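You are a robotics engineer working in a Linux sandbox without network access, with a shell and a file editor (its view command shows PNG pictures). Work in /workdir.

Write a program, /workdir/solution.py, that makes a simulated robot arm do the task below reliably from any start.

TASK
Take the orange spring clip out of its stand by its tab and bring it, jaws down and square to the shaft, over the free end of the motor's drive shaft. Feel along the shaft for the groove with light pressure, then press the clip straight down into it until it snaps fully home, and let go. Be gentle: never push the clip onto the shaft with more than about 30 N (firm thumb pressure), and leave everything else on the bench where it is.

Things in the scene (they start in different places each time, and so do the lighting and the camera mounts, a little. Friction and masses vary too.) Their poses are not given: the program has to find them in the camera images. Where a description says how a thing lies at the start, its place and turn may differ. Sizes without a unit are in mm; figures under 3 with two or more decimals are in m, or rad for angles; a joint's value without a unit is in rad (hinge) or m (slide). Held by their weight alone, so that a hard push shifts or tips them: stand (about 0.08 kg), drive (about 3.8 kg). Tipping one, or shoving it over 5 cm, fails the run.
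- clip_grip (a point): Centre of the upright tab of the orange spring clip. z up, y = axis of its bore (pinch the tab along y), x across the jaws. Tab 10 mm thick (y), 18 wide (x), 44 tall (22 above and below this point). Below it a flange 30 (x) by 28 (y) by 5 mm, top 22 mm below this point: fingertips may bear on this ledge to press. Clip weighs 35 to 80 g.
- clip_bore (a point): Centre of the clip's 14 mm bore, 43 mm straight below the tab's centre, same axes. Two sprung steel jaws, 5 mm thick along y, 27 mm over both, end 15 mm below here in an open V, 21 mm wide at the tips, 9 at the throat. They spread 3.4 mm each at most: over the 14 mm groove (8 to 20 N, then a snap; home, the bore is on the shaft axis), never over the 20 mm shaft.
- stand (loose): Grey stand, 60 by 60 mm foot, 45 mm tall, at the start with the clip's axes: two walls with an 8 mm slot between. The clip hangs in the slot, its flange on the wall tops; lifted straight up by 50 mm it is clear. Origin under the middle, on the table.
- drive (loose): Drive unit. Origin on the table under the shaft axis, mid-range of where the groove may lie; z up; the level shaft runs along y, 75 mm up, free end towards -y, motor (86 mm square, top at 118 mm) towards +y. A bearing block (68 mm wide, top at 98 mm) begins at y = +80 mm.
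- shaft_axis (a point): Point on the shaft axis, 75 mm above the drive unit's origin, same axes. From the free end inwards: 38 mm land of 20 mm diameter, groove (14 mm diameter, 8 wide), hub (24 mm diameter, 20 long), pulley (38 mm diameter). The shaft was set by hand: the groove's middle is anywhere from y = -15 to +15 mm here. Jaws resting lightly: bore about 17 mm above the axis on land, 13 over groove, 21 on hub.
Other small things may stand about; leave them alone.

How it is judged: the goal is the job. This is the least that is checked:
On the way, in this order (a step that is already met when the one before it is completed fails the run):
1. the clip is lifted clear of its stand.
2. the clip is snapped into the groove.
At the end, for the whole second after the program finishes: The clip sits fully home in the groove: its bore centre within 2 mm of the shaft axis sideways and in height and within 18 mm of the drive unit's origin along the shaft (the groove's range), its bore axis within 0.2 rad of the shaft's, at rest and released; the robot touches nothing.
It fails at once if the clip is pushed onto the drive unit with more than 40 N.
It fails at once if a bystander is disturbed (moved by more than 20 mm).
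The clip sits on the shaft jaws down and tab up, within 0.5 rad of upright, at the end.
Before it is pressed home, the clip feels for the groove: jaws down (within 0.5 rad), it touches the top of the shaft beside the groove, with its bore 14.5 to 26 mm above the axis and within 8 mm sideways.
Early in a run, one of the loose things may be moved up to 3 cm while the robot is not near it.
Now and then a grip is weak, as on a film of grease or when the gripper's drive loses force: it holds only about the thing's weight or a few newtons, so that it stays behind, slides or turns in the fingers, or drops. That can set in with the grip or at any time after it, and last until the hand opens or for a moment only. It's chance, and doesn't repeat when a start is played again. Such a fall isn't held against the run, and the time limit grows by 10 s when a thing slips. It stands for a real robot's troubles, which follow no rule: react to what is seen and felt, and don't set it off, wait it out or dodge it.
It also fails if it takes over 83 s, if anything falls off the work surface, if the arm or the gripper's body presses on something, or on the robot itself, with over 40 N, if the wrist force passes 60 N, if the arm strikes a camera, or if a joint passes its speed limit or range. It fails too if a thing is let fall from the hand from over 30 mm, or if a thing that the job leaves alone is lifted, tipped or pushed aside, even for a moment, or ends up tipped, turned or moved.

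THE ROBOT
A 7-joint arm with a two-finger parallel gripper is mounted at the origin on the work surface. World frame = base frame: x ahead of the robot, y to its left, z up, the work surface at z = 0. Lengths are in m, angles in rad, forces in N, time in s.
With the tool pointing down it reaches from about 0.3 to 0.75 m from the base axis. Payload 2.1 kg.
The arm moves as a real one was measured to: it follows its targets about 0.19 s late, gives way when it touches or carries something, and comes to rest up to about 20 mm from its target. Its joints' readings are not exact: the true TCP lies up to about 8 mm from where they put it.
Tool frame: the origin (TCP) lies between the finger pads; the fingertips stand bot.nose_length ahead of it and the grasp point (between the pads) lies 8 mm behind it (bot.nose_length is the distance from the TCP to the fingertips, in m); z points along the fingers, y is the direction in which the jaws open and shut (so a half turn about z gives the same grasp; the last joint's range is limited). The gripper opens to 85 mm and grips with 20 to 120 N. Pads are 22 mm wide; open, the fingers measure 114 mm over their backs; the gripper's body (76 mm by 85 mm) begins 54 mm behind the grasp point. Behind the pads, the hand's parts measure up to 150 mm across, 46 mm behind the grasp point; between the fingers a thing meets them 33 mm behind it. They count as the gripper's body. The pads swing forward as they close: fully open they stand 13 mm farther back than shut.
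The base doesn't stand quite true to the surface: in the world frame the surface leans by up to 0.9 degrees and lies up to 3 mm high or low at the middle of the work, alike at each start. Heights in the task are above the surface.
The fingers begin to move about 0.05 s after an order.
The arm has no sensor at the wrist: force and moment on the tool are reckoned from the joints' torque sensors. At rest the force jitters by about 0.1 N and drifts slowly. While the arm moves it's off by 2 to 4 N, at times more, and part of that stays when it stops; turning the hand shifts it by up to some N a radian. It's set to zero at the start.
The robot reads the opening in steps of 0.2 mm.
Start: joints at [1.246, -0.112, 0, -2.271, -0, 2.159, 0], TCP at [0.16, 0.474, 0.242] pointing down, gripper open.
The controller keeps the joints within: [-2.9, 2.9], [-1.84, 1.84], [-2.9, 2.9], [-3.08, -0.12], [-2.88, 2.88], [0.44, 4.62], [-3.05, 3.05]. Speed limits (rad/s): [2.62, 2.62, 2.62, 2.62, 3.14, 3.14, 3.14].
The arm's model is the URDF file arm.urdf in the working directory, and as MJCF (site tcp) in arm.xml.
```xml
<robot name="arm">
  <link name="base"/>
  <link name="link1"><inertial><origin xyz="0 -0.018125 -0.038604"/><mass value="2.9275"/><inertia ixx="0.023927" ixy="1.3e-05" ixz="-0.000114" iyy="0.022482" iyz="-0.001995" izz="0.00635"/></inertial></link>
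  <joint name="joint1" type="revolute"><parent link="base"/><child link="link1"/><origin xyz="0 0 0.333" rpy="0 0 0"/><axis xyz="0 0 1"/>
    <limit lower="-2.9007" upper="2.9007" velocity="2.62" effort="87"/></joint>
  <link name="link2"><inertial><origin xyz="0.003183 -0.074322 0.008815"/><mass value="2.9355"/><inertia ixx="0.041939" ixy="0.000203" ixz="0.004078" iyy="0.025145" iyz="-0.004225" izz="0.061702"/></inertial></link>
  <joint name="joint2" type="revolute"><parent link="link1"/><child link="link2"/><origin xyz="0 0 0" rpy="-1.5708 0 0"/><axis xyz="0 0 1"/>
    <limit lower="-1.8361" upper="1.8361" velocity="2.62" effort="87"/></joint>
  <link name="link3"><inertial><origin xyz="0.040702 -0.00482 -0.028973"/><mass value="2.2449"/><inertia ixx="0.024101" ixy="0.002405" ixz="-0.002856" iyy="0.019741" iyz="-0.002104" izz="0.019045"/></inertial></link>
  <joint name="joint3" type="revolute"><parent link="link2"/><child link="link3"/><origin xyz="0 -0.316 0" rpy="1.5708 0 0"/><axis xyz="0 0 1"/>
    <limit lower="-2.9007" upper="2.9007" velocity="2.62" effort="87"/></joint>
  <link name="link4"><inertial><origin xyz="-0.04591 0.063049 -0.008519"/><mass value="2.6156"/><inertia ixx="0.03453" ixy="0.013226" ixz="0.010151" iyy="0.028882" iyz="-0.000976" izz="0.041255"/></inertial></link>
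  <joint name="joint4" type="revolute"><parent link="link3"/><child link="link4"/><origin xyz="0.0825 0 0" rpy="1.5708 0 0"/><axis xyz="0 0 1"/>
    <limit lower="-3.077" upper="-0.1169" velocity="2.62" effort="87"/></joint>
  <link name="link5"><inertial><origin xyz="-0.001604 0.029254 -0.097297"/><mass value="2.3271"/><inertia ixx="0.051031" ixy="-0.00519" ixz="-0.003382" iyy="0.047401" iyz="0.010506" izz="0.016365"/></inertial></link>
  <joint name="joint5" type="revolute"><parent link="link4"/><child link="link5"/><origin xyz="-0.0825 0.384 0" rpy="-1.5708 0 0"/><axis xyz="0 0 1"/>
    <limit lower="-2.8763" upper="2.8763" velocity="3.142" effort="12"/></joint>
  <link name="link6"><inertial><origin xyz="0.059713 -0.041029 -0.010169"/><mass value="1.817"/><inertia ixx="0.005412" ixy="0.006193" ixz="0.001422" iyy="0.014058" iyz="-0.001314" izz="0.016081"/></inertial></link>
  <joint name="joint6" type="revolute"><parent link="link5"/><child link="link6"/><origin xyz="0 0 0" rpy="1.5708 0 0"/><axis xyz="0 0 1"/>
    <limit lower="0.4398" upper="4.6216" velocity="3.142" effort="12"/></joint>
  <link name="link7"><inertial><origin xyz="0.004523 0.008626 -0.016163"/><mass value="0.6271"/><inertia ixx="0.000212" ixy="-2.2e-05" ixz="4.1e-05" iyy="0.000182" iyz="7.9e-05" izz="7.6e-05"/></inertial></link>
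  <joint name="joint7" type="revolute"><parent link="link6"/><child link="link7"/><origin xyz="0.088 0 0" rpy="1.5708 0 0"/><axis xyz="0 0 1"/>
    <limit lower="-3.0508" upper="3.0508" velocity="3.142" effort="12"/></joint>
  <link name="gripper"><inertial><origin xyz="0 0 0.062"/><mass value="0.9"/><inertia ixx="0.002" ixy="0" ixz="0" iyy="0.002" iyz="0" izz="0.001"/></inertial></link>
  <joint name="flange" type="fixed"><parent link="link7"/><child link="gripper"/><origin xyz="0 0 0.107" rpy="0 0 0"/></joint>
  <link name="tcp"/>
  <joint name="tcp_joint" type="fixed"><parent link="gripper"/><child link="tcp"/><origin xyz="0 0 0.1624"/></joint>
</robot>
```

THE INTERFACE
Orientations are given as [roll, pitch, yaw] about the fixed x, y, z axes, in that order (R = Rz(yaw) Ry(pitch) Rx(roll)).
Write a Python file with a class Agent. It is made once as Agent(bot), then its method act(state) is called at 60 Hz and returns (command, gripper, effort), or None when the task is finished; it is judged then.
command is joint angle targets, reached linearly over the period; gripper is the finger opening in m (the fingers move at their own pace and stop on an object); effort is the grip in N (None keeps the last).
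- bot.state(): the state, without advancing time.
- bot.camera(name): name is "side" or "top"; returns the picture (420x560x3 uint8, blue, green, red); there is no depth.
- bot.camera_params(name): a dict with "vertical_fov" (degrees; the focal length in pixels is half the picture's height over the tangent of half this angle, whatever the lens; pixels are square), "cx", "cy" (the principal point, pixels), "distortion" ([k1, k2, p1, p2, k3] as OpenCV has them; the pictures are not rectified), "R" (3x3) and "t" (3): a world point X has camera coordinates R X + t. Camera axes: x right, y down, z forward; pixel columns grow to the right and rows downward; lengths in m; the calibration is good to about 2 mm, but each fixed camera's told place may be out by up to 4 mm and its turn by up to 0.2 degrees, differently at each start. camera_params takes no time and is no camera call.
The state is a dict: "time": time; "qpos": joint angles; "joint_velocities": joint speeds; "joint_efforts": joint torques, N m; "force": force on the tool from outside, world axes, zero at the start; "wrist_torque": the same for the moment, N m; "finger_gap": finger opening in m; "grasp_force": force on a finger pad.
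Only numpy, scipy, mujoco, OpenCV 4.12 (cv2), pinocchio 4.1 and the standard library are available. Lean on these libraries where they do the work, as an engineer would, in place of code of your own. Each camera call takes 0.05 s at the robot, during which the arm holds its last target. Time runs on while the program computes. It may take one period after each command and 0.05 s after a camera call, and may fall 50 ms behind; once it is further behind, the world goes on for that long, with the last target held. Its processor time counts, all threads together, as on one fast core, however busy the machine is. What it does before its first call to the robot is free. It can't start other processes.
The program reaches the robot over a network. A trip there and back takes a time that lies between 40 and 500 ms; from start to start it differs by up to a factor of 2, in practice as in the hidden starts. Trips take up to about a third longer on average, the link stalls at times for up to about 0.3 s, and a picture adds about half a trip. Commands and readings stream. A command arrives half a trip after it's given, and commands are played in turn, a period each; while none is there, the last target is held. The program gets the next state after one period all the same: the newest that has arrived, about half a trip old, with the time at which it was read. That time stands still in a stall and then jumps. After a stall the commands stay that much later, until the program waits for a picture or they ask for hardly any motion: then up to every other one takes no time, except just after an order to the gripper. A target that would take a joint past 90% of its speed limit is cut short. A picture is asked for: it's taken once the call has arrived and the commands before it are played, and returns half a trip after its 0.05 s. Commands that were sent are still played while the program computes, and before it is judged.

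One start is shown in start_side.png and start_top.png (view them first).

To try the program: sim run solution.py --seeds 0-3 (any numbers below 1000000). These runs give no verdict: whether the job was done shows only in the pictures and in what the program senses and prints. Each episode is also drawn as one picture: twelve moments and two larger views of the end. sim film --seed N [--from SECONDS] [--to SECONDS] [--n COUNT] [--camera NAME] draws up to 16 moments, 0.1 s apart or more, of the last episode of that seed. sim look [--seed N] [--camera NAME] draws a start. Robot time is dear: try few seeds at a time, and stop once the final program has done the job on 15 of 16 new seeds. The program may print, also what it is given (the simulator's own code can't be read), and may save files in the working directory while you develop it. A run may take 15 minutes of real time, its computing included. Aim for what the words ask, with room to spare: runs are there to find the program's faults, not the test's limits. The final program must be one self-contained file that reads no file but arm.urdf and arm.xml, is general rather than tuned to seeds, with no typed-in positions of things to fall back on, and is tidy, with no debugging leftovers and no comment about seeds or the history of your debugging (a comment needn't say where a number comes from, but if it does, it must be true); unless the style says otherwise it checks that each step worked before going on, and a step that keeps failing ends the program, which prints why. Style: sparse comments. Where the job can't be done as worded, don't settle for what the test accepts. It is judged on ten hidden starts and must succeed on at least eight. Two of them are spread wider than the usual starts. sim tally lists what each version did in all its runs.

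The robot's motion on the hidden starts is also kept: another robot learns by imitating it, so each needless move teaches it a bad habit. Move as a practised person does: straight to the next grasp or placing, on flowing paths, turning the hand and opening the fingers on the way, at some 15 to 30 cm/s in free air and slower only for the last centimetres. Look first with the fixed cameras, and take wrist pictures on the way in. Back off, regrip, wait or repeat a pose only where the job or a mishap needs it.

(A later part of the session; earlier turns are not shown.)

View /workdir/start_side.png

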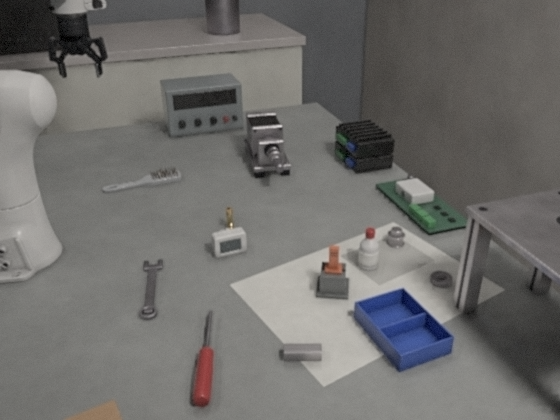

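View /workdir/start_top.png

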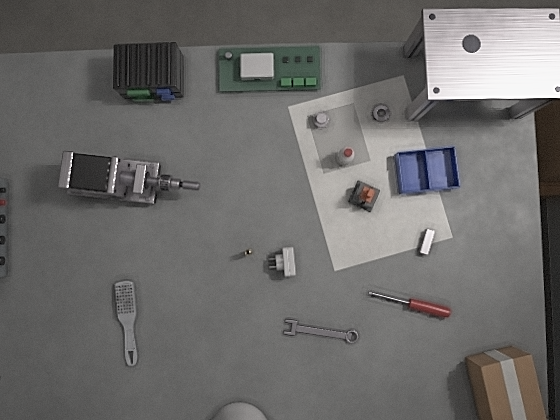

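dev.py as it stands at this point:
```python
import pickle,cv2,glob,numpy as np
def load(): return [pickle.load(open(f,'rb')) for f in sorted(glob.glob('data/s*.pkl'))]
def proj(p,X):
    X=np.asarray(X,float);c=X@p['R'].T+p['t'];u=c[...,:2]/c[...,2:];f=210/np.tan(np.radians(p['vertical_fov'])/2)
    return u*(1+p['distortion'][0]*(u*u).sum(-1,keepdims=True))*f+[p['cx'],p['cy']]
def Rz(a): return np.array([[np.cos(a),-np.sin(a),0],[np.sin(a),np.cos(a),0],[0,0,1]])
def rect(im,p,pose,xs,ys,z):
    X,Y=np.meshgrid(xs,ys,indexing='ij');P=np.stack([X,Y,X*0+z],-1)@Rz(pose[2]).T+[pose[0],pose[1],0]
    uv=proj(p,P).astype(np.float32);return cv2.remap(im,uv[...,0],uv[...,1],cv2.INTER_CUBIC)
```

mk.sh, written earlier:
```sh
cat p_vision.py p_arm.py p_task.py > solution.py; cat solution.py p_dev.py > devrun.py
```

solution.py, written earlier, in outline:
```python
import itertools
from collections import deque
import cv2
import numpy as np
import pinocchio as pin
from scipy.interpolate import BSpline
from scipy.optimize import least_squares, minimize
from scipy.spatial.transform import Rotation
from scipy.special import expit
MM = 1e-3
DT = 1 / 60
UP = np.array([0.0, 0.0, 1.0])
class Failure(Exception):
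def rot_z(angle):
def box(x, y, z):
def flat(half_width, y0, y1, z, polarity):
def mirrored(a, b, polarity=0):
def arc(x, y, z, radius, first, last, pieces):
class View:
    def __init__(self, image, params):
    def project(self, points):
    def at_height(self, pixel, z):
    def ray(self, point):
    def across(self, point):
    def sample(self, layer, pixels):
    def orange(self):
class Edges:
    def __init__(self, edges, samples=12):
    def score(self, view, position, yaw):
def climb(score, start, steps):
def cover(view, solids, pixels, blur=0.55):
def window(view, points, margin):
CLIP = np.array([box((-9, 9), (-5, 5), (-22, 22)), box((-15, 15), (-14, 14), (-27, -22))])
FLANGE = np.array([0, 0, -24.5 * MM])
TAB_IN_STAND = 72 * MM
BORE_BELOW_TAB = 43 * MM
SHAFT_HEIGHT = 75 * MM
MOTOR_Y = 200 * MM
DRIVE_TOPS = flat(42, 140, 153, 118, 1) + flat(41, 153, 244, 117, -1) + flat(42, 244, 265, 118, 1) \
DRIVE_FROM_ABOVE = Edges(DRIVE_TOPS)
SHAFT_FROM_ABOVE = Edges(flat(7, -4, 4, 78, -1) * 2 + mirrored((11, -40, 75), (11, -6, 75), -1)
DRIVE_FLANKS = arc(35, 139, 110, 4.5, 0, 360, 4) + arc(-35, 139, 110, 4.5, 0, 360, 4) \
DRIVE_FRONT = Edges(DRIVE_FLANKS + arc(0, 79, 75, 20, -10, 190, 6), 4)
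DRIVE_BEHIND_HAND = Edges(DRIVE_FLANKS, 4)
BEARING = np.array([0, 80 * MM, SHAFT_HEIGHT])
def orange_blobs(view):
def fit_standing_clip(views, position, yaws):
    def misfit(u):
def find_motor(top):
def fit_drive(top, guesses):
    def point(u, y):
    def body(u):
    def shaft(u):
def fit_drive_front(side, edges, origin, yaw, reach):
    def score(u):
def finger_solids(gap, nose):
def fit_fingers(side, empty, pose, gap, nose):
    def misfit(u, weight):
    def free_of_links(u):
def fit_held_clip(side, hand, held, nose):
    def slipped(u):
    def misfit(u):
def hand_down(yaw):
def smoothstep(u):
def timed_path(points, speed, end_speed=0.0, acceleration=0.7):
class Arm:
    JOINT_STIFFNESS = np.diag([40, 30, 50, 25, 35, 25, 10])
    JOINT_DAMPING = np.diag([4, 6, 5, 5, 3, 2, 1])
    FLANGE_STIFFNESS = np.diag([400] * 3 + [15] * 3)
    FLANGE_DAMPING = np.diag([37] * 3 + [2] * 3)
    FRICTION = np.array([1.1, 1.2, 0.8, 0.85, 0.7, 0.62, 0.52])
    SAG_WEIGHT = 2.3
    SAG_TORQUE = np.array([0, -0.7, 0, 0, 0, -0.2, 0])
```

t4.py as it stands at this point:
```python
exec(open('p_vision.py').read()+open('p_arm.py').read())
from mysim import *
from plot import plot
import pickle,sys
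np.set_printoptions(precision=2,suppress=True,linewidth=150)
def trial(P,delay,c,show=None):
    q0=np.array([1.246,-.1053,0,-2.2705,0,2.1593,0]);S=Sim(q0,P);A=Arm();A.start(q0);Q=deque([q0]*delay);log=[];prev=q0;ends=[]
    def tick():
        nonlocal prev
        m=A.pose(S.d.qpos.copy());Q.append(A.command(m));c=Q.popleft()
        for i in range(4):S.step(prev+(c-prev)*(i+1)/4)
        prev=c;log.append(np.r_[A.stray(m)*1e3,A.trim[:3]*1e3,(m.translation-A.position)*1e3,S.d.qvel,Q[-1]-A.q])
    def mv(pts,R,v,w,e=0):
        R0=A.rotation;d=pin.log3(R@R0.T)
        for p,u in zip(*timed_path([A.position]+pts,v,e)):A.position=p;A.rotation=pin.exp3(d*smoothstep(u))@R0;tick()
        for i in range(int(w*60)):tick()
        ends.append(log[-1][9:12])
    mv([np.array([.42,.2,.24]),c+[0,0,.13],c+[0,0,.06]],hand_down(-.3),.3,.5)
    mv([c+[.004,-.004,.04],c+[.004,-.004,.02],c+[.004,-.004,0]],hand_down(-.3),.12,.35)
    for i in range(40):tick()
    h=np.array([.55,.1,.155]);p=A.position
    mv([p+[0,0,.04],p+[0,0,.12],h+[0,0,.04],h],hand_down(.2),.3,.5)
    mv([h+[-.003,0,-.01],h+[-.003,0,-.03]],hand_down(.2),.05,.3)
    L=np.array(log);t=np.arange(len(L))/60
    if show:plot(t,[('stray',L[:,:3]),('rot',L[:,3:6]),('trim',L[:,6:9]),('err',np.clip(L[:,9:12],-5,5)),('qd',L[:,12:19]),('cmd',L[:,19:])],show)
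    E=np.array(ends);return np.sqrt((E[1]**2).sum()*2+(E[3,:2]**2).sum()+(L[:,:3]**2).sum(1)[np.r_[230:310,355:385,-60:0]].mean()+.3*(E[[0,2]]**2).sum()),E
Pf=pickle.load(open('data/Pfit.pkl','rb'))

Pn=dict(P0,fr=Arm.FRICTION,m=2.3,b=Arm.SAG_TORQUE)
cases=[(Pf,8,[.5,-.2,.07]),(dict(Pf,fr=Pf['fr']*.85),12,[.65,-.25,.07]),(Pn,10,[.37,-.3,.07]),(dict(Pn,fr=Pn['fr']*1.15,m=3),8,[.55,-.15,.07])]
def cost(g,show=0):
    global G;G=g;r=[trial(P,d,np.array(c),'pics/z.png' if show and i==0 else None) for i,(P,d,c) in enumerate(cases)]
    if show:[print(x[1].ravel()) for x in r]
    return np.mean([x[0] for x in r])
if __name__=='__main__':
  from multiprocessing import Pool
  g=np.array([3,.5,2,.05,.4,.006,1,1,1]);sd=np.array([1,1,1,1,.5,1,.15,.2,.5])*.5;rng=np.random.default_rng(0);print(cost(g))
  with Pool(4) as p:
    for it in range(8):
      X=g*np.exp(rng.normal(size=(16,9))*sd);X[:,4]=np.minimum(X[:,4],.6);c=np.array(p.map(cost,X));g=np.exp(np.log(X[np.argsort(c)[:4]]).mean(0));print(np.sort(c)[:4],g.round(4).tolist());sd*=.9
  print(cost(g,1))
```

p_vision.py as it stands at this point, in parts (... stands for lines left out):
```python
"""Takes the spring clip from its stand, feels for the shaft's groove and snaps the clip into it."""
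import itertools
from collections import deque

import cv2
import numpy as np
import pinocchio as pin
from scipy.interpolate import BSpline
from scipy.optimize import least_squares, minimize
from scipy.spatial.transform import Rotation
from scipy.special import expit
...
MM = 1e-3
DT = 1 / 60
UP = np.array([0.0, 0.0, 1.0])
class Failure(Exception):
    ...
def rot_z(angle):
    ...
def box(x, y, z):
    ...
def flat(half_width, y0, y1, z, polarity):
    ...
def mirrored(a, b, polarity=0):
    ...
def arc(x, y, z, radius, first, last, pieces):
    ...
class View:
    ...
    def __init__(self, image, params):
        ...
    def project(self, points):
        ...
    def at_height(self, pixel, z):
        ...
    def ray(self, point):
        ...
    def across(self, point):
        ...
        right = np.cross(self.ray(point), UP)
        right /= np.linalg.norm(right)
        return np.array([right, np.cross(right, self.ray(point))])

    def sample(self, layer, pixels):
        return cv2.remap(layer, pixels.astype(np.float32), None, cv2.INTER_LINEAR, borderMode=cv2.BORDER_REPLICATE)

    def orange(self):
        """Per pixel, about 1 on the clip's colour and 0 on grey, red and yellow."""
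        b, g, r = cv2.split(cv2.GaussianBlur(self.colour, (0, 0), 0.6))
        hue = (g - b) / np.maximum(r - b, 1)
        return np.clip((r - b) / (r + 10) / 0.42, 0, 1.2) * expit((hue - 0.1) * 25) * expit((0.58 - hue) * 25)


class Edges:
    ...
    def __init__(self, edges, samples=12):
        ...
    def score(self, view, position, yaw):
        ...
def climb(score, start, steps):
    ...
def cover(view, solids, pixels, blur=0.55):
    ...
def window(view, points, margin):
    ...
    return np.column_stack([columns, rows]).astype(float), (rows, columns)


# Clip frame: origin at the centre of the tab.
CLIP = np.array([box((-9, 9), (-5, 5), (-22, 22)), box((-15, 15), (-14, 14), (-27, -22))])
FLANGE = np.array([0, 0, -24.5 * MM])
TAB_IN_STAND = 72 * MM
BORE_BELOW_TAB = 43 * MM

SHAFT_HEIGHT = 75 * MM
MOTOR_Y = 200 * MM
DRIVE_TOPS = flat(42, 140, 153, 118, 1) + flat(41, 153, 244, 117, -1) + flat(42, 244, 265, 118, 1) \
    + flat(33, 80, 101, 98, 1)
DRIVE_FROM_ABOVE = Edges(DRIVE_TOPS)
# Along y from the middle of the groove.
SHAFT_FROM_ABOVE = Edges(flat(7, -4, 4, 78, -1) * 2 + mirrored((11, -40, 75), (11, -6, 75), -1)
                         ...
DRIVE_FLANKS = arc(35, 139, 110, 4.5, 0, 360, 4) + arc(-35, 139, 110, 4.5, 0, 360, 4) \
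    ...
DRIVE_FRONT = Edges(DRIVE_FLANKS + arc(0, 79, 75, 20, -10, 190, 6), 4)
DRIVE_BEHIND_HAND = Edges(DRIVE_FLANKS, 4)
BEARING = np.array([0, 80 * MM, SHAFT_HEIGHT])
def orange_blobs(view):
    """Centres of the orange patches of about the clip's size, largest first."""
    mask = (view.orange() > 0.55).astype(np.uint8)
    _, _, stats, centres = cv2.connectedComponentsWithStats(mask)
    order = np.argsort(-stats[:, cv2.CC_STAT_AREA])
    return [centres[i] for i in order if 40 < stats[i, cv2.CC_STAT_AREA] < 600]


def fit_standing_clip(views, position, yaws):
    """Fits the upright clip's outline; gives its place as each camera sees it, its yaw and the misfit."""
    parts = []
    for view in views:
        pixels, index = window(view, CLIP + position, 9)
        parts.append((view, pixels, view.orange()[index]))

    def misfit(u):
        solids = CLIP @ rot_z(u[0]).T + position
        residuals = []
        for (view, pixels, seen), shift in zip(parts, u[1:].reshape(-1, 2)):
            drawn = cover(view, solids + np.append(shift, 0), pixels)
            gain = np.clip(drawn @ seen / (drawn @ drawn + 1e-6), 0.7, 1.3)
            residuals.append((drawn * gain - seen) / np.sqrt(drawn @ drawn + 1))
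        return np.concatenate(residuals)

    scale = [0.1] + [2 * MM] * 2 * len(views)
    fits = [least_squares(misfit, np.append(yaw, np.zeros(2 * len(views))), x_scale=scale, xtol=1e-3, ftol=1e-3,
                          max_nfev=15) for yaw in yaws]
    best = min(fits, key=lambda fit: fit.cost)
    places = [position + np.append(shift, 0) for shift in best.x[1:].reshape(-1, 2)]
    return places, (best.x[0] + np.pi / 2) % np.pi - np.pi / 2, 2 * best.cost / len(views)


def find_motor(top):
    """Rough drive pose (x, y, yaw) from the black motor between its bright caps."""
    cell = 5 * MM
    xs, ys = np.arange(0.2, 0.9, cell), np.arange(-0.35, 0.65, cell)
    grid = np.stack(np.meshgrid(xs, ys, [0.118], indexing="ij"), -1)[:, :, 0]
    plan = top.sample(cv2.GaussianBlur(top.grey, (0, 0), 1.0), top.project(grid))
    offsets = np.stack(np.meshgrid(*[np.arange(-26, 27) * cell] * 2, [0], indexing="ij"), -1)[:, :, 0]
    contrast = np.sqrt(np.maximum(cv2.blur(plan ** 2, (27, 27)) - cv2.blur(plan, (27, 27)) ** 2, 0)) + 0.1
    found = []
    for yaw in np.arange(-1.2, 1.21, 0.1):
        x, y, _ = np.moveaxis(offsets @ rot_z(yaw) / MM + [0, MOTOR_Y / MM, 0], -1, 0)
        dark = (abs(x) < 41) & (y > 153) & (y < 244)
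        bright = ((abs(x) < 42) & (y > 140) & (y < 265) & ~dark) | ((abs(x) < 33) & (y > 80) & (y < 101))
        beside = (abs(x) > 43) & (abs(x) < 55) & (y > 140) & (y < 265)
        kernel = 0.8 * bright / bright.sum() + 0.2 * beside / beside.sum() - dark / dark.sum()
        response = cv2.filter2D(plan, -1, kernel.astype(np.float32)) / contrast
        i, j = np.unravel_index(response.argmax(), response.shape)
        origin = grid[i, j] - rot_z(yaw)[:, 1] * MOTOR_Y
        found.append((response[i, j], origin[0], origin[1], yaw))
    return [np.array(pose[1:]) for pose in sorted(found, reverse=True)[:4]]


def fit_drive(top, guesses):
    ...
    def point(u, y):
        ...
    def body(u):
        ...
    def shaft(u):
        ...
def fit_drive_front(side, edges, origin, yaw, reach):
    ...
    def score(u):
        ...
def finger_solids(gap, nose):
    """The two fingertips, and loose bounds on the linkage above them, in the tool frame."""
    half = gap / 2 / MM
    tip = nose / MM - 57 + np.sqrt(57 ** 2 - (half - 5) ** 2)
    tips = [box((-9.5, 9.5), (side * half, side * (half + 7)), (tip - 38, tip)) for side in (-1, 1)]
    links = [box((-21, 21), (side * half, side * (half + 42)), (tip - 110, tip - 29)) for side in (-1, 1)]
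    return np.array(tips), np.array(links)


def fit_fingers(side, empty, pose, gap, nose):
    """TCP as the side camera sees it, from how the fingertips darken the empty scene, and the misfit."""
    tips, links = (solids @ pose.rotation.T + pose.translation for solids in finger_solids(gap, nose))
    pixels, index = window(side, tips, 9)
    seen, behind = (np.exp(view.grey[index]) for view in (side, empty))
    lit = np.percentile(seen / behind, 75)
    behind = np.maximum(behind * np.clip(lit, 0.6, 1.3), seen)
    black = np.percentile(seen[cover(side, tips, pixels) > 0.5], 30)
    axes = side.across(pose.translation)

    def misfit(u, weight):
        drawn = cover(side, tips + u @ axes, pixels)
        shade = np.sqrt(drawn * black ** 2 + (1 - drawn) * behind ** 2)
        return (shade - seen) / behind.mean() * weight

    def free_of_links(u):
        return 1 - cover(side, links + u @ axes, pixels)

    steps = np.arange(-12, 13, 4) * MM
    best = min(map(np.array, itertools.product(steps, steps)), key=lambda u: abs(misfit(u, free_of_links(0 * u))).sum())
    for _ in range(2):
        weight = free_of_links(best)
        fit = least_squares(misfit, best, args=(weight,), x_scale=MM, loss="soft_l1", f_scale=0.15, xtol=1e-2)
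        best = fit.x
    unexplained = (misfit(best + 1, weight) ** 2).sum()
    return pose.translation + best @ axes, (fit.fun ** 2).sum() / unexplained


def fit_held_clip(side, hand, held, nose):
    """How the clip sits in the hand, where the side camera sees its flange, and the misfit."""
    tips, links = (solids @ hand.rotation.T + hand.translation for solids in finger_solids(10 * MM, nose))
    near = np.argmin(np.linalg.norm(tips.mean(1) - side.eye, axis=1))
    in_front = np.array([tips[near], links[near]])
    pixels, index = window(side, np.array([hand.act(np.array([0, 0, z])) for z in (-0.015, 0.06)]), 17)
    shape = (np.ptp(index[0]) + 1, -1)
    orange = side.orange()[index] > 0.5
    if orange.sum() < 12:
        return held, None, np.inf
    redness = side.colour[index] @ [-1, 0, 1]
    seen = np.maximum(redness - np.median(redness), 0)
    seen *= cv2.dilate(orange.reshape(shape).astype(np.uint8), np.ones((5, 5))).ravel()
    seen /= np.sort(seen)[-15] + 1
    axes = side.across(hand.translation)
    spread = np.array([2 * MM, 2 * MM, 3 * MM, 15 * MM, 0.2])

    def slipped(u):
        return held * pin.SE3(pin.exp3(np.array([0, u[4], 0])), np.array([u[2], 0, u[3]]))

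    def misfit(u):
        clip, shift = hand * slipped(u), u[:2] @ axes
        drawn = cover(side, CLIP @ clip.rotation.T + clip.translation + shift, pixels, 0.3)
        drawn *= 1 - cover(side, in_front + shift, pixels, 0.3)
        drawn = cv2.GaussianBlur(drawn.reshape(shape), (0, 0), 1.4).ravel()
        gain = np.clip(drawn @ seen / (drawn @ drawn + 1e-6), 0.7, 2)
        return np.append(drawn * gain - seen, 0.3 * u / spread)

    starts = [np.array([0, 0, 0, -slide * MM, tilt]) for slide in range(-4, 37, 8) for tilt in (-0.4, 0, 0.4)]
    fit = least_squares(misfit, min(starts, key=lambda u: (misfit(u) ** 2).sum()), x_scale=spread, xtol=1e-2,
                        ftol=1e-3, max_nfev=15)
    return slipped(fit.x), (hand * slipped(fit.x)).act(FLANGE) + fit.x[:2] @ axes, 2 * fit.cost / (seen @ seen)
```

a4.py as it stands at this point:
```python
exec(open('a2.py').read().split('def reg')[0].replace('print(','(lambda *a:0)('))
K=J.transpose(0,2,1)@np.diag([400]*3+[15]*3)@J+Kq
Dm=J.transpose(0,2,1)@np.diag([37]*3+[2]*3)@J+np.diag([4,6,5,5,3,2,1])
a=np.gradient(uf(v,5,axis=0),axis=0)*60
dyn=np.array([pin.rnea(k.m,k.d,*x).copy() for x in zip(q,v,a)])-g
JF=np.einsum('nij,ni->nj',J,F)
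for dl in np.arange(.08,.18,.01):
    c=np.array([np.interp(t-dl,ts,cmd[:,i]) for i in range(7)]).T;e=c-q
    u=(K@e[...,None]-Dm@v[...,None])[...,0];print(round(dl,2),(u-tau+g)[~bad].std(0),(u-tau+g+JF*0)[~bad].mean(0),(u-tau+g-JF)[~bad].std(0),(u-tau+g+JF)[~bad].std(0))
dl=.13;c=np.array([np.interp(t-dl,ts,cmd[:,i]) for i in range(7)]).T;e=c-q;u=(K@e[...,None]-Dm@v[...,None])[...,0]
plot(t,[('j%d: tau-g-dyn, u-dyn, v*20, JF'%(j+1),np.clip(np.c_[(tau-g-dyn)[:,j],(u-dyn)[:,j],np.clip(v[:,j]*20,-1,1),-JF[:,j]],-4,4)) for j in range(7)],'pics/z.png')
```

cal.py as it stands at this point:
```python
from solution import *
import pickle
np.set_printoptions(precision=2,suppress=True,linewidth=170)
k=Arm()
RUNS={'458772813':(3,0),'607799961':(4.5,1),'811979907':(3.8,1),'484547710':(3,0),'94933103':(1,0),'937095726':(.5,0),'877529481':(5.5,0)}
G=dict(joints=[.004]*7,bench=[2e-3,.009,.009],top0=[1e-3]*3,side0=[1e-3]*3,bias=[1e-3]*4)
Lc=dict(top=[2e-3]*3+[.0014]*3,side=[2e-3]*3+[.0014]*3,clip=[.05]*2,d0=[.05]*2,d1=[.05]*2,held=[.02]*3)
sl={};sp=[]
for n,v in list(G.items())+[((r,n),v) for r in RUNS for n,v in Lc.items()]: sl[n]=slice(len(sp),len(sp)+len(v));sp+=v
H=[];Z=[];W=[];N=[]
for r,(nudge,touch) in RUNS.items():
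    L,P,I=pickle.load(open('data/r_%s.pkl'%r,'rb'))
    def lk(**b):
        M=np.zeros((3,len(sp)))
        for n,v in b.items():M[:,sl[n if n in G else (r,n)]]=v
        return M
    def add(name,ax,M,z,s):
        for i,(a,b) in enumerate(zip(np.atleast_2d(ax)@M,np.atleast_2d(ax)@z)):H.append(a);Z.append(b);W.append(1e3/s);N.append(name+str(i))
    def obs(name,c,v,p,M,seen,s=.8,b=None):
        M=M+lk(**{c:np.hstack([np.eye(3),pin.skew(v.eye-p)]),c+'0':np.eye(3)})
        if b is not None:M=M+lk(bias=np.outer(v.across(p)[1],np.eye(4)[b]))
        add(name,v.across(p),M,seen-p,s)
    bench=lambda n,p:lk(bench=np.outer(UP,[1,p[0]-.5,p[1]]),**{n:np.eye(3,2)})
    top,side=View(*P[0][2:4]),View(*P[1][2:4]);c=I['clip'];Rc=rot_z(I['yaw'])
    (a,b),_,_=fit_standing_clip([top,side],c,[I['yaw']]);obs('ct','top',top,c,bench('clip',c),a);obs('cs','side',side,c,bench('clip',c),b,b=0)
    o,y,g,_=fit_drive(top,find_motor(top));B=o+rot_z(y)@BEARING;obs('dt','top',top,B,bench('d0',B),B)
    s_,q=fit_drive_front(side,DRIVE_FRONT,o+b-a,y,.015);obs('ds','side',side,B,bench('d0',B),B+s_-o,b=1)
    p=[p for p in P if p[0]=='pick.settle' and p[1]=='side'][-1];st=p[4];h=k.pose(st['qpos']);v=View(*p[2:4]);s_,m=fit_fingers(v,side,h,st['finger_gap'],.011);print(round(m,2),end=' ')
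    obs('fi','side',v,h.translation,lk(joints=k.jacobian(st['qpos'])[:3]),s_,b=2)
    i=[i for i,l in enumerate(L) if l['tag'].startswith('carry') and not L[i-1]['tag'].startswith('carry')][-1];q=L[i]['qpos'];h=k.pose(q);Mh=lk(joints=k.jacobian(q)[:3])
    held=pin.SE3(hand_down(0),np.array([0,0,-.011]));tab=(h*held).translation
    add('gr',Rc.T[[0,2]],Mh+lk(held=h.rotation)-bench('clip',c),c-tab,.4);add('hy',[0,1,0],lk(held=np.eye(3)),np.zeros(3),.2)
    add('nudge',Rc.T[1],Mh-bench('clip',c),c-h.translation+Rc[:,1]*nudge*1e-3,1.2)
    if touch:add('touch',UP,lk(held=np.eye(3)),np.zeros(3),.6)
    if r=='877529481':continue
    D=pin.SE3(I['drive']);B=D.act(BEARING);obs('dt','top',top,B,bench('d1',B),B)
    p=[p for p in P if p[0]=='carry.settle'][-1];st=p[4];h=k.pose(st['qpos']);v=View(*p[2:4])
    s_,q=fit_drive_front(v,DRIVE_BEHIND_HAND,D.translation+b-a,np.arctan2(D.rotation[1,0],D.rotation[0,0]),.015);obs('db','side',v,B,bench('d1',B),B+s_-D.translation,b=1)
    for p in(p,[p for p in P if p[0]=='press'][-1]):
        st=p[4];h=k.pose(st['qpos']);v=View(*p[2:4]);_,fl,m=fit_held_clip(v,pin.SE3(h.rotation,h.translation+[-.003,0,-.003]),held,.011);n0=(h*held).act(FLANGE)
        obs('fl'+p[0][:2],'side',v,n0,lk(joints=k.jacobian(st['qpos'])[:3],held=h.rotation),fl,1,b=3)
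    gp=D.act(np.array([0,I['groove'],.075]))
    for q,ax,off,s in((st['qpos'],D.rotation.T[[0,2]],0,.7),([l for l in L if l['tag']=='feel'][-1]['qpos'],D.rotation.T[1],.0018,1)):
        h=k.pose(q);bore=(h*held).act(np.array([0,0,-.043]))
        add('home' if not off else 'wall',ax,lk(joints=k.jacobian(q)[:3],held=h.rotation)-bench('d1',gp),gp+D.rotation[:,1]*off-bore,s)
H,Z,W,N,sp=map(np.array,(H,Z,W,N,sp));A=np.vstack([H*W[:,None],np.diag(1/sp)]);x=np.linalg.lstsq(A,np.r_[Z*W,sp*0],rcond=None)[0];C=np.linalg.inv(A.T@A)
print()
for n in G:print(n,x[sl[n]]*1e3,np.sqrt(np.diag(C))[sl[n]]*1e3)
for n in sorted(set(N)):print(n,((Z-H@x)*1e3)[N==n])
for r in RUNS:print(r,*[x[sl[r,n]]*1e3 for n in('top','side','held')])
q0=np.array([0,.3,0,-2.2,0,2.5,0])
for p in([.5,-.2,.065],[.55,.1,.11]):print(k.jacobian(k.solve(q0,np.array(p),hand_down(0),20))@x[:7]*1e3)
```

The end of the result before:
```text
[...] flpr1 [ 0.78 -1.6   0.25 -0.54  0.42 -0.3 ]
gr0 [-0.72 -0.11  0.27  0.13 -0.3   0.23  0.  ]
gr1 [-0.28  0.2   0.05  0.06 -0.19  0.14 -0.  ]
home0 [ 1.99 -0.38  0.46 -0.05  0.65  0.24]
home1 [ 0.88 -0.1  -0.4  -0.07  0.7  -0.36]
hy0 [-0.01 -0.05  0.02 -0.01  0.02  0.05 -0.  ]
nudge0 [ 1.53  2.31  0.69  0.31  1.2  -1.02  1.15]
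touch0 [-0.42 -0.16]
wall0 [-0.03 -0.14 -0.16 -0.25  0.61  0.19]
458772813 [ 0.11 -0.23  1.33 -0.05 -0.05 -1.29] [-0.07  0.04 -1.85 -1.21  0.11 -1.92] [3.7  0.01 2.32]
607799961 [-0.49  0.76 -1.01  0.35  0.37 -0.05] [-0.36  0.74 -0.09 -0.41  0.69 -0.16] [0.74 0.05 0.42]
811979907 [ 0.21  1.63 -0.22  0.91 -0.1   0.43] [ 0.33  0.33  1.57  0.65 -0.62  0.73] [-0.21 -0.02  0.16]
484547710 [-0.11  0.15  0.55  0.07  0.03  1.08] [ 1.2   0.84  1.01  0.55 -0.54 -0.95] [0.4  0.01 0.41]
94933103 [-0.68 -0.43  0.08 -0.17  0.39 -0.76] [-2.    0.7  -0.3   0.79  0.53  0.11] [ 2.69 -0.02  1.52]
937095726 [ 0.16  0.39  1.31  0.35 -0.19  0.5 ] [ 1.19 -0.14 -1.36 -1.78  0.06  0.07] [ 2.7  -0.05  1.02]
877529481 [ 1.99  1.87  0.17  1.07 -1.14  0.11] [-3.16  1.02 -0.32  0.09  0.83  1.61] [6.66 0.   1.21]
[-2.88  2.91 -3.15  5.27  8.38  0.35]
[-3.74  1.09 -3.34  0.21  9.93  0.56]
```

```bash
cd /workdir; python - <<'E'
s=open('p_vision.py').read()
a=s.index("    tips = [box((-9.5");b=s.index("    links = [box((-21")
s=s[:a]+'''    tips = [np.vstack([box((-10.5, 10.5), [side * half], (tip - 38, tip - 1)),
                       box((-7.5, 7.5), [side * (half + 8)], (tip - 38, tip - 6))]) for side in (-1, 1)]
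'''+s[b:]
open('p_vision.py','w').write(s)
E
sh mk.sh; python cal.py | egrep -v '^(c[st]|d[bst]|hy|gr)'
```

```text
0.11 0.09 0.38 0.13 0.07 0.62 0.72 
joints [ 1.13  2.44  1.05 -4.83  2.7  -3.48  0.  ] [2.97 2.25 2.79 2.37 3.89 3.49 4.  ]
bench [-1.43 11.73 -5.2 ] [0.88 3.13 1.05]
top0 [0.12 1.09 0.66] [0.8  0.79 0.94]
side0 [-1.    0.7  -0.66] [0.81 0.92 0.86]
bias [ 0.76  0.74  0.61 -2.72] [0.59 0.59 0.6  0.58]
fi0 [-0.09  0.25  0.12  0.11 -0.39  0.62 -0.81]
fi1 [ 0.48  1.37 -0.66  0.56 -0.12 -0.16 -1.08]
flca0 [-2.58  1.23 -1.63 -0.42 -0.34 -1.59]
flca1 [-0.92 -0.75 -0.11  0.37 -0.6   0.33]
flpr0 [ 3.28  0.46 -1.5  -0.28  1.22 -0.91]
flpr1 [ 0.75 -1.55  0.5  -0.79  0.08 -0.02]
home0 [ 1.95 -0.43  0.54 -0.03  0.57  0.28]
home1 [ 0.93  0.08 -0.29 -0.11  0.73 -0.31]
nudge0 [ 1.19  1.98  1.06  0.06  0.95 -0.64  1.89]
touch0 [-0.16  0.13]
wall0 [-0.03 -0.2   0.08 -0.23  0.7   0.31]
458772813 [-0.01 -0.19  1.45 -0.02  0.02 -1.28] [-0.2   0.27 -1.72 -1.37  0.13 -1.92] [4.55 0.01 2.09]
607799961 [-0.34  0.87 -0.87  0.43  0.28 -0.02] [-0.17  0.9   0.08 -0.58  0.73 -0.24] [1.02 0.05 0.16]
811979907 [ 0.38  1.5  -0.07  0.83 -0.2   0.47] [ 0.33 -0.6   1.03  0.92 -0.69  0.71] [-0.13 -0.04 -0.13]
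484547710 [-0.13  0.21  0.63  0.11  0.04  1.09] [ 1.15  0.93  1.03  0.44 -0.58 -0.93] [1.04 0.01 0.1 ]
94933103 [-0.65 -0.39  0.23 -0.13  0.37 -0.76] [-1.95  0.85 -0.25  0.62  0.5   0.06] [ 3.26 -0.02  1.24]
937095726 [ 0.13  0.33  1.28  0.31 -0.17  0.55] [ 1.07 -0.75 -1.93 -1.6  -0.06  0.18] [ 3.27 -0.07  0.62]
877529481 [ 1.08  2.04 -0.01  1.15 -0.62  0.21] [-4.24  1.19 -0.88  0.1   1.17  2.02] [8.77 0.   0.88]
[-3.39  2.9  -3.39  5.65  9.32 -0.12]
[-4.15  0.82 -3.6   0.06 10.94  0.1 ]
```

```bash
cd /workdir; python - <<'E'
s=open('p_vision.py').read()
a=s.index("    tips = [np.vstack");b=s.index("    links = [box((-21")
s=s[:a]+'''    tips = [box((-9.5, 9.5), (side * half, side * (half + 7)), (tip - 38, tip - 3)) for side in (-1, 1)]
'''+s[b:]
s=s.replace('"""The two fingertips, and loose','"""The two fingertips as they show in pictures, and loose')
open('p_vision.py','w').write(s)
E
sh mk.sh; python cal.py | egrep -v '^(c[st]|d[bst]|hy|gr)'
```

```text
0.06 0.08 0.15 0.12 0.04 0.42 0.65 
joints [ 1.22  3.    1.3  -4.28  2.49 -2.87  0.  ] [2.97 2.25 2.79 2.37 3.89 3.49 4.  ]
bench [-1.43 10.14 -4.96] [0.88 3.13 1.05]
top0 [0.23 1.03 0.58] [0.8  0.79 0.94]
side0 [-0.84  0.7  -0.6 ] [0.81 0.92 0.86]
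bias [ 0.68  0.62  0.96 -2.79] [0.59 0.59 0.6  0.58]
fi0 [ 0.09  0.34  0.01  0.24 -0.27  0.55 -0.68]
fi1 [-0.12  0.82  0.3   0.11 -0.55  0.7  -0.64]
flca0 [-2.52  1.12 -1.5  -0.44 -0.27 -1.5 ]
flca1 [-0.87 -0.77 -0.12  0.34 -0.69  0.14]
flpr0 [ 3.06  0.49 -1.45 -0.3   1.01 -0.79]
flpr1 [ 0.96 -1.47  0.2  -0.58  0.31 -0.23]
home0 [ 1.97 -0.4   0.5  -0.05  0.59  0.25]
home1 [ 0.89 -0.04 -0.3  -0.01  0.79 -0.35]
nudge0 [ 1.5   2.26  0.7   0.33  1.23 -0.99  1.49]
touch0 [-0.19  0.05]
wall0 [-0.01 -0.11 -0.14 -0.21  0.68  0.21]
458772813 [ 0.15 -0.25  1.35 -0.06 -0.08 -1.29] [-0.04 -0.14 -2.01 -1.23  0.11 -1.95] [3.84 0.   1.97]
607799961 [-0.4   0.76 -0.99  0.35  0.32 -0.05] [-0.32  0.53 -0.19 -0.37  0.64 -0.17] [0.77 0.05 0.19]
811979907 [ 0.31  1.6  -0.15  0.89 -0.16  0.47] [ 0.41  0.16  1.51  0.63 -0.66  0.76] [-0.26 -0.02 -0.05]
484547710 [-0.09  0.11  0.61  0.05  0.02  1.08] [ 1.21  0.72  0.86  0.5  -0.51 -0.97] [0.57 0.01 0.12]
94933103 [-0.64 -0.49  0.12 -0.2   0.36 -0.76] [-1.94  0.6  -0.46  0.73  0.55  0.07] [ 2.86 -0.02  1.22]
937095726 [ 0.21  0.39  1.3   0.35 -0.22  0.52] [ 1.21 -0.28 -1.49 -1.77  0.03  0.09] [ 2.82 -0.05  0.72]
877529481 [ 1.36  2.02  0.09  1.15 -0.78  0.17] [-3.91  1.19 -0.61  0.09  1.05  1.91] [7.95 0.   0.94]
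[-3.03  2.95 -3.44  5.38  8.77  0.38]
[-3.87  1.05 -3.64  0.09 10.33  0.59]
```

```bash
cd /workdir; python - <<'E'
import pickle,numpy as np
L,P,I=pickle.load(open('data/r_94933103.pkl','rb'))
for l in [l for l in L if 6.3<l['time']<9][::4]:print('%.2f %s gap %.1f gf %.1f z %.0f fz %.1f'%(l['time'],l['tag'],l['finger_gap']*1e3,l['grasp_force'],l['p'][2]*1e3,l['force'][2]))
print([(round(l['time'],1),round(l['grasp_force'])) for l in L if l['time']>10][::15])
E
```

View /workdir/pics/film_24_9.png

```text
6.32 pick.fingers_to gap 29.4 gf 0.0 z 65 fz 1.5
6.38 pick.fingers_to gap 24.0 gf 0.0 z 65 fz 1.5
6.45 pick.fingers_to gap 18.5 gf 0.0 z 65 fz 1.6
6.52 pick.fingers_to gap 13.3 gf 0.0 z 65 fz 1.7
6.58 carry.move gap 9.1 gf 74.3 z 65 fz 2.7
7.07 carry.move gap 9.9 gf 3.1 z 65 fz 1.7
7.13 carry.move gap 9.9 gf 3.1 z 65 fz 1.7
7.20 carry.move gap 9.9 gf 3.1 z 65 fz 1.7
7.27 carry.move gap 9.9 gf 3.1 z 65 fz 1.3
7.33 carry.move gap 9.9 gf 3.1 z 66 fz 0.1
7.39 carry.move gap 9.9 gf 3.1 z 68 fz -0.4
7.47 carry.move gap 9.9 gf 2.6 z 75 fz -1.5
7.53 carry.move gap 9.9 gf 1.9 z 85 fz -2.0
7.60 carry.move gap 9.9 gf 1.9 z 97 fz -1.0
7.67 carry.move gap 7.4 gf 0.0 z 112 fz 0.1
7.72 brake gap 0.2 gf 0.0 z 124 fz 0.7
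7.80 brake gap 0.0 gf 0.0 z 136 fz 0.8
7.87 brake gap 0.0 gf 0.0 z 144 fz -0.1
7.93 fingers_to gap 0.0 gf 0.0 z 149 fz -0.5
8.00 fingers_to gap 0.0 gf 0.0 z 153 fz -0.3
8.06 fingers_to gap 0.5 gf 0.0 z 154 fz -0.5
8.13 fingers_to gap 10.9 gf 0.0 z 154 fz -1.3
8.20 pick.move gap 20.7 gf 0.0 z 154 fz -1.1
8.27 pick.move gap 30.9 gf 0.0 z 154 fz -1.0
8.32 pick.move gap 37.5 gf 0.0 z 154 fz -1.1
8.40 pick.move gap 38.0 gf 0.0 z 154 fz -1.1
8.47 pick.move gap 38.0 gf 0.0 z 154 fz -1.0
8.53 pick.move gap 38.0 gf 0.0 z 153 fz 0.4
8.60 pick.move gap 38.0 gf 0.0 z 151 fz 2.0
8.67 pick.move gap 38.0 gf 0.0 z 145 fz 1.9
8.73 pick.move gap 38.0 gf 0.0 z 137 fz 0.5
8.80 pick.move gap 38.0 gf 0.0 z 131 fz -0.4
8.86 pick.settle gap 38.0 gf 0.0 z 127 fz -0.9
8.93 pick.settle gap 38.0 gf 0.0 z 126 fz -0.0
[(10.0, 0), (10.3, 0), (10.5, 0), (10.8, 0), (11.2, 78), (11.4, 78), (11.7, 78), (11.9, 78), (12.1, 78), (12.4, 78), (12.7, 78), (12.9, 78), (13.2, 78), (13.4, 78), (13.7, 78), (14.4, 13), (14.6, 13), (14.9, 13), (15.1, 13), (15.4, 13), (15.6, 13), (15.9, 13), (16.1, 13), (16.4, 13), (16.6, 12), (16.9, 13), (17.1, 13), (17.4, 13), (17.6, 13), (17.9, 11), (18.1, 81), (18.4, 81), (18.6, 81), (18.9, 81), (19.1, 82), (19.4, 82), (19.6, 82), (19.9, 82), (20.1, 83), (20.6, 0), (20.8, 0), (21.1, 0), (21.3, 0), (21.6, 0)]
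```

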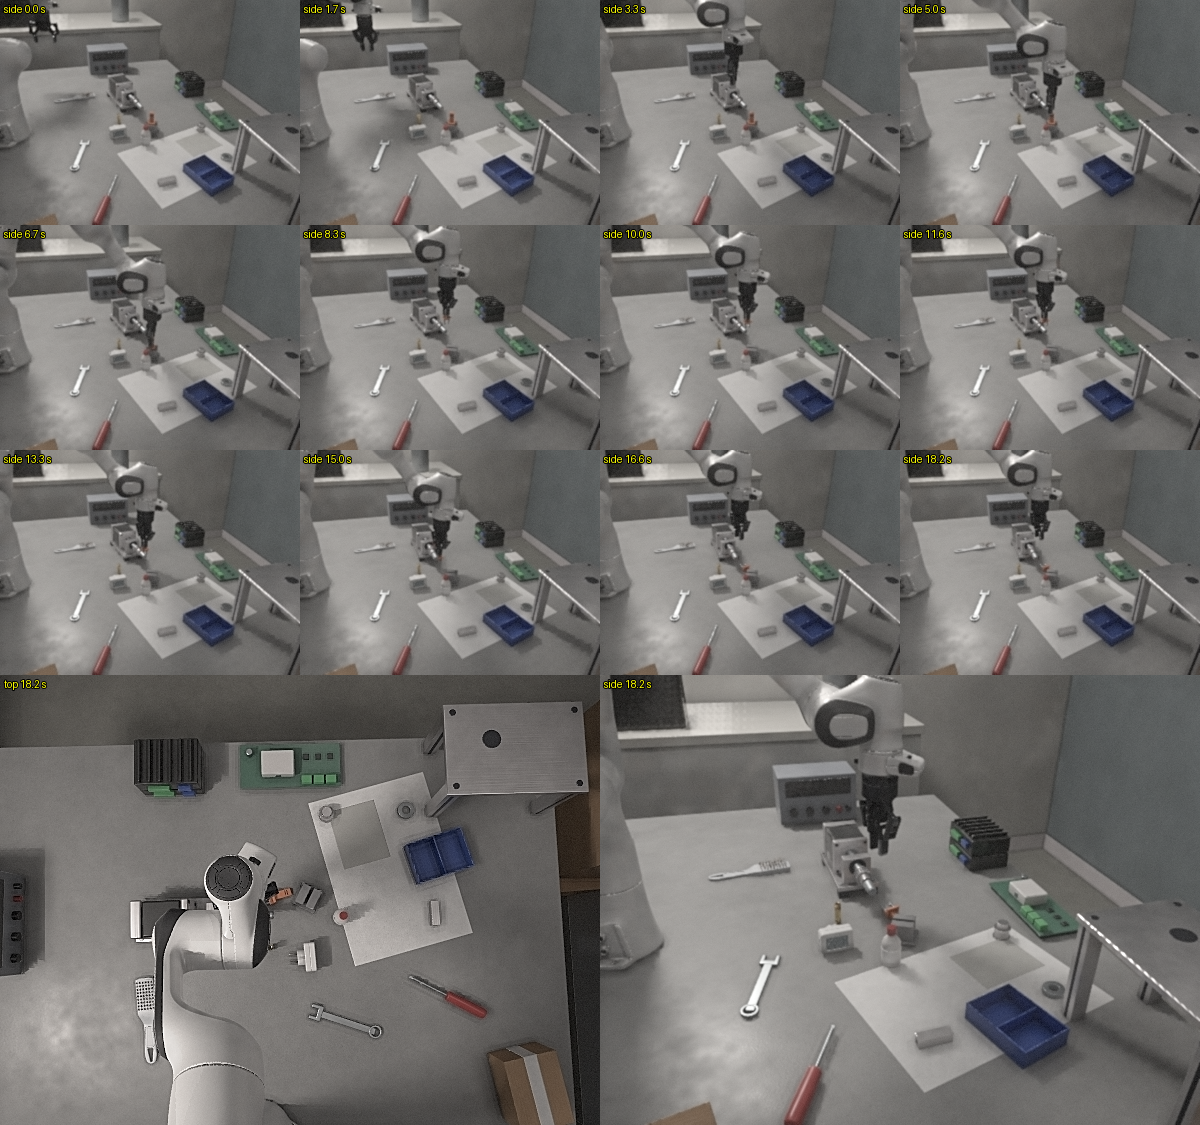

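```bash
cd /workdir; python - <<'E'
s=open('p_vision.py').read()
a=s.index("def fit_standing_clip");b=s.index("def find_motor")
s=s[:a]+'''def fit_standing_clip(views, position, yaws):
    """Fits the upright clip's outline; gives its place as each camera sees it, its yaw and the misfit."""
    parts = []
    for view in views:
        pixels, index = window(view, CLIP + position, 9)
        parts.append((view, pixels, view.orange[index]))

    def misfit(shifts, yaw):
        solids = CLIP @ rot_z(yaw).T + position
        residuals = []
        for (view, pixels, seen), shift in zip(parts, shifts.reshape(-1, 2)):
            drawn = cover(view, solids + np.append(shift, 0), pixels)
            gain = np.clip(drawn @ seen / (drawn @ drawn + 1e-6), 0.7, 1.3)
            residuals.append((drawn * gain - seen) / np.sqrt(drawn @ drawn + 1))
        return np.concatenate(residuals)

    def centred(shifts, yaw):
        return least_squares(misfit, shifts, args=(yaw,), x_scale=2 * MM, xtol=1e-2, ftol=1e-3, max_nfev=12)

    shifts = centred(np.zeros(2 * len(views)), np.median(yaws)).x
    yaw = min(yaws, key=lambda yaw: (misfit(shifts, yaw) ** 2).sum())
    fit = centred(shifts, yaw)
    places = [position + np.append(shift, 0) for shift in fit.x.reshape(-1, 2)]

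    def stand(yaw):
        return sum(STAND.score(view, place - TAB_IN_STAND * UP, yaw) for view, place in zip(views, places))

    return places, max(yaw + np.arange(-0.16, 0.161, 0.02), key=stand), 2 * fit.cost / len(views)


'''+s[b:]
s=s.replace("BORE_BELOW_TAB = 43 * MM\n","BORE_BELOW_TAB = 43 * MM\nSTAND = Edges(flat(30, -30, 30, 3, 0) + flat(24, -23, 23, 45, 0))\n")
s=s.replace("    def orange(self):","    @cached_property\n    def orange(self):").replace(".orange()",".orange").replace("from collections import deque\n","from collections import deque\nfrom functools import cached_property\n")
a=s.index("def fit_fingers");b=s.index("def fit_held_clip")
s=s[:a]+'''def fit_fingers(side, empty, hand, gap, nose):
    """TCP as the side camera sees it, from how the fingertips darken the empty scene, and the misfit."""
    tips, links = (solids @ hand.rotation.T + hand.translation for solids in finger_solids(gap, nose))
    pixels, index = window(side, tips, 10)
    shape = (np.ptp(index[0]) + 1, -1)
    seen = np.exp(side.grey[index])
    axes = side.across(hand.translation)

    def spread_out(values):
        return cv2.GaussianBlur(values.reshape(shape), (0, 0), 4).ravel()

    def misfit(u):
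        drawn = cover(side, tips + u @ axes, pixels)
        return (np.sqrt(drawn * black ** 2 + (1 - drawn) * behind ** 2) - seen) / behind.mean() * weight

    shift = np.zeros(2)
    for steps in (np.arange(-9, 10, 3) * MM, [0]):
        clear = cover(side, np.vstack([tips, links]) + shift @ axes, pixels, 1.0) < 0.1
        shadow = spread_out((side.grey - empty.grey)[index] * clear) / (spread_out(1.0 * clear) + 1e-3)
        behind = np.maximum(np.exp(empty.grey[index] + shadow), seen)
        black = np.percentile(seen[cover(side, tips + shift @ axes, pixels) > 0.5], 30)
        weight = 1 - cover(side, links + shift @ axes, pixels)
        start = min((shift + u for u in itertools.product(steps, steps)), key=lambda u: abs(misfit(u)).sum())
        fit = least_squares(misfit, start, x_scale=MM, loss="soft_l1", f_scale=0.15, xtol=1e-2)
        shift = fit.x
    weight = weight * (cover(side, tips + shift @ axes, pixels, 1.0) > 0.03)
    without_fingers = (((behind - seen) / behind.mean() * weight) ** 2).sum()
    return hand.translation + shift @ axes, (misfit(shift) ** 2).sum() / (without_fingers + 1e-6)


'''+s[b:]
open('p_vision.py','w').write(s)
E
sh mk.sh; sed -i "s/c,\[I\['yaw'\]\])/c,[I['yaw']])/; s/,top0=\[1e-3\]\*3,side0=\[1e-3\]\*3/,top0=[3e-4]*3,side0=[3e-4]*3/" cal.py; python cal.py | egrep -v '^(c[st]|d[bst]|hy|gr)'
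cat > t5.py <<'E'
from solution import *
from dev import load,rect
import time
out=[]
for d in load():
    top=View(d['top'],d['top_p']);side=View(d['side'],d['side_p']);t=time.process_time()
    B=[b for b in orange_blobs(top) if np.linalg.norm(top.at_height(b,.06)[:2])<.85]
    p=top.at_height(B[0],.06);p[2]=TAB_IN_STAND
    pl,yaw,c=fit_standing_clip([top,side],p,np.arange(-1.5,1.6,.1));t=time.process_time()-t
    print(round(yaw,2),round(c,3),round(fit_standing_clip([top,side],p,[yaw+1.57])[2],3),round(fit_standing_clip([side],pl[1],yaw+np.arange(-.4,.41,.1))[1],2),round(t,2))
    xs=np.arange(-.045,.045,.0004);a=cv2.convertScaleAbs(rect(d['top'],d['top_p'],(*pl[0][:2],yaw),xs,xs,.045),alpha=1.5);a[::6,112]=a[112,::6]=(0,255,255);out.append(a)
cv2.imwrite('pics/z.png',np.vstack([np.hstack(out[:8]),np.hstack(out[8:])]))
E
python t5.py
```

View /workdir/pics/z.png

```text
0.05 0.08 0.02 0.07 0.04 0.05 0.09 
joints [ 1.51  3.06  1.35 -4.31  2.78 -2.73 -0.  ] [2.96 2.13 2.78 2.3  3.88 3.41 4.  ]
bench [-1.46  9.84 -4.89] [0.82 3.1  1.05]
top0 [0.05 0.14 0.08] [0.29 0.29 0.3 ]
side0 [-0.14  0.07 -0.07] [0.29 0.3  0.29]
bias [ 0.49  0.45  1.19 -2.86] [0.57 0.58 0.58 0.57]
fi0 [ 0.04  0.28 -0.11  0.13 -0.33  0.45 -0.22]
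fi1 [-0.39  0.5   0.13 -0.17 -0.8   0.82  0.68]
flca0 [-2.52  1.15 -1.44 -0.43 -0.25 -1.48]
flca1 [-0.86 -0.76 -0.17  0.35 -0.69  0.08]
flpr0 [ 3.08  0.53 -1.37 -0.26  1.06 -0.77]
flpr1 [ 0.98 -1.45  0.15 -0.56  0.33 -0.28]
home0 [ 2.   -0.42  0.54 -0.07  0.58  0.32]
home1 [ 0.9  -0.05 -0.29  0.02  0.81 -0.34]
nudge0 [ 1.64  2.4   0.78  0.39  1.35 -1.01  0.5 ]
touch0 [-0.2   0.03]
wall0 [ 0.16  0.08 -0.01 -0.02  0.86  0.2 ]
458772813 [ 0.18  0.05  1.47  0.12 -0.09 -1.3 ] [-0.64 -0.16 -2.26 -1.21  0.27 -1.74] [ 4.   -0.    1.96]
607799961 [-0.37  1.04 -0.87  0.53  0.29 -0.03] [-0.94  0.45 -0.47 -0.31  0.77  0.08] [0.91 0.04 0.2 ]
811979907 [ 0.3   1.95 -0.08  1.09 -0.16  0.45] [-0.26  0.4   1.28  0.66 -0.46  0.92] [-0.09 -0.02 -0.03]
484547710 [-0.24  0.41  0.77  0.24  0.1   1.1 ] [ 0.45  0.86  0.56  0.55 -0.24 -0.69] [1.   0.   0.13]
94933103 [-0.64 -0.19  0.29 -0.    0.35 -0.75] [-2.53  0.64 -0.73  0.76  0.75  0.27] [ 3.04 -0.03  1.23]
937095726 [ 0.29  0.78  1.41  0.58 -0.27  0.52] [ 0.71 -0.06 -1.55 -1.86  0.22  0.22] [ 2.84 -0.05  0.75]
877529481 [ 2.86  2.37  0.42  1.37 -1.65  0.07] [-2.79  1.09  0.12 -0.01  0.68  1.54] [5.72 0.   0.96]
[-2.95  3.14 -3.47  5.53  8.67  0.47]
[-3.9   1.27 -3.67  0.3  10.32  0.7 ]
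0.06 0.075 0.1 0.02 0.18
0.04 0.067 0.088 0.1 0.06
-0.46 0.109 0.17 -0.46 0.06
0.26 0.057 0.067 0.22 0.06
0.38 0.063 0.079 0.4 0.05
-0.24 0.104 0.144 -0.22 0.05
0.18 0.065 0.084 0.2 0.06
0.36 0.061 0.071 0.36 0.05
-0.42 0.067 0.119 -0.4 0.06
-0.48 0.133 0.176 -0.52 0.08
-0.08 0.052 0.079 -0.1 0.06
0.44 0.074 0.085 0.44 0.07
0.38 0.078 0.084 0.44 0.07
0.4 0.067 0.073 0.38 0.06
-0.06 0.078 0.117 -0.02 0.06
-0.08 0.051 0.091 -0.12 0.06
```

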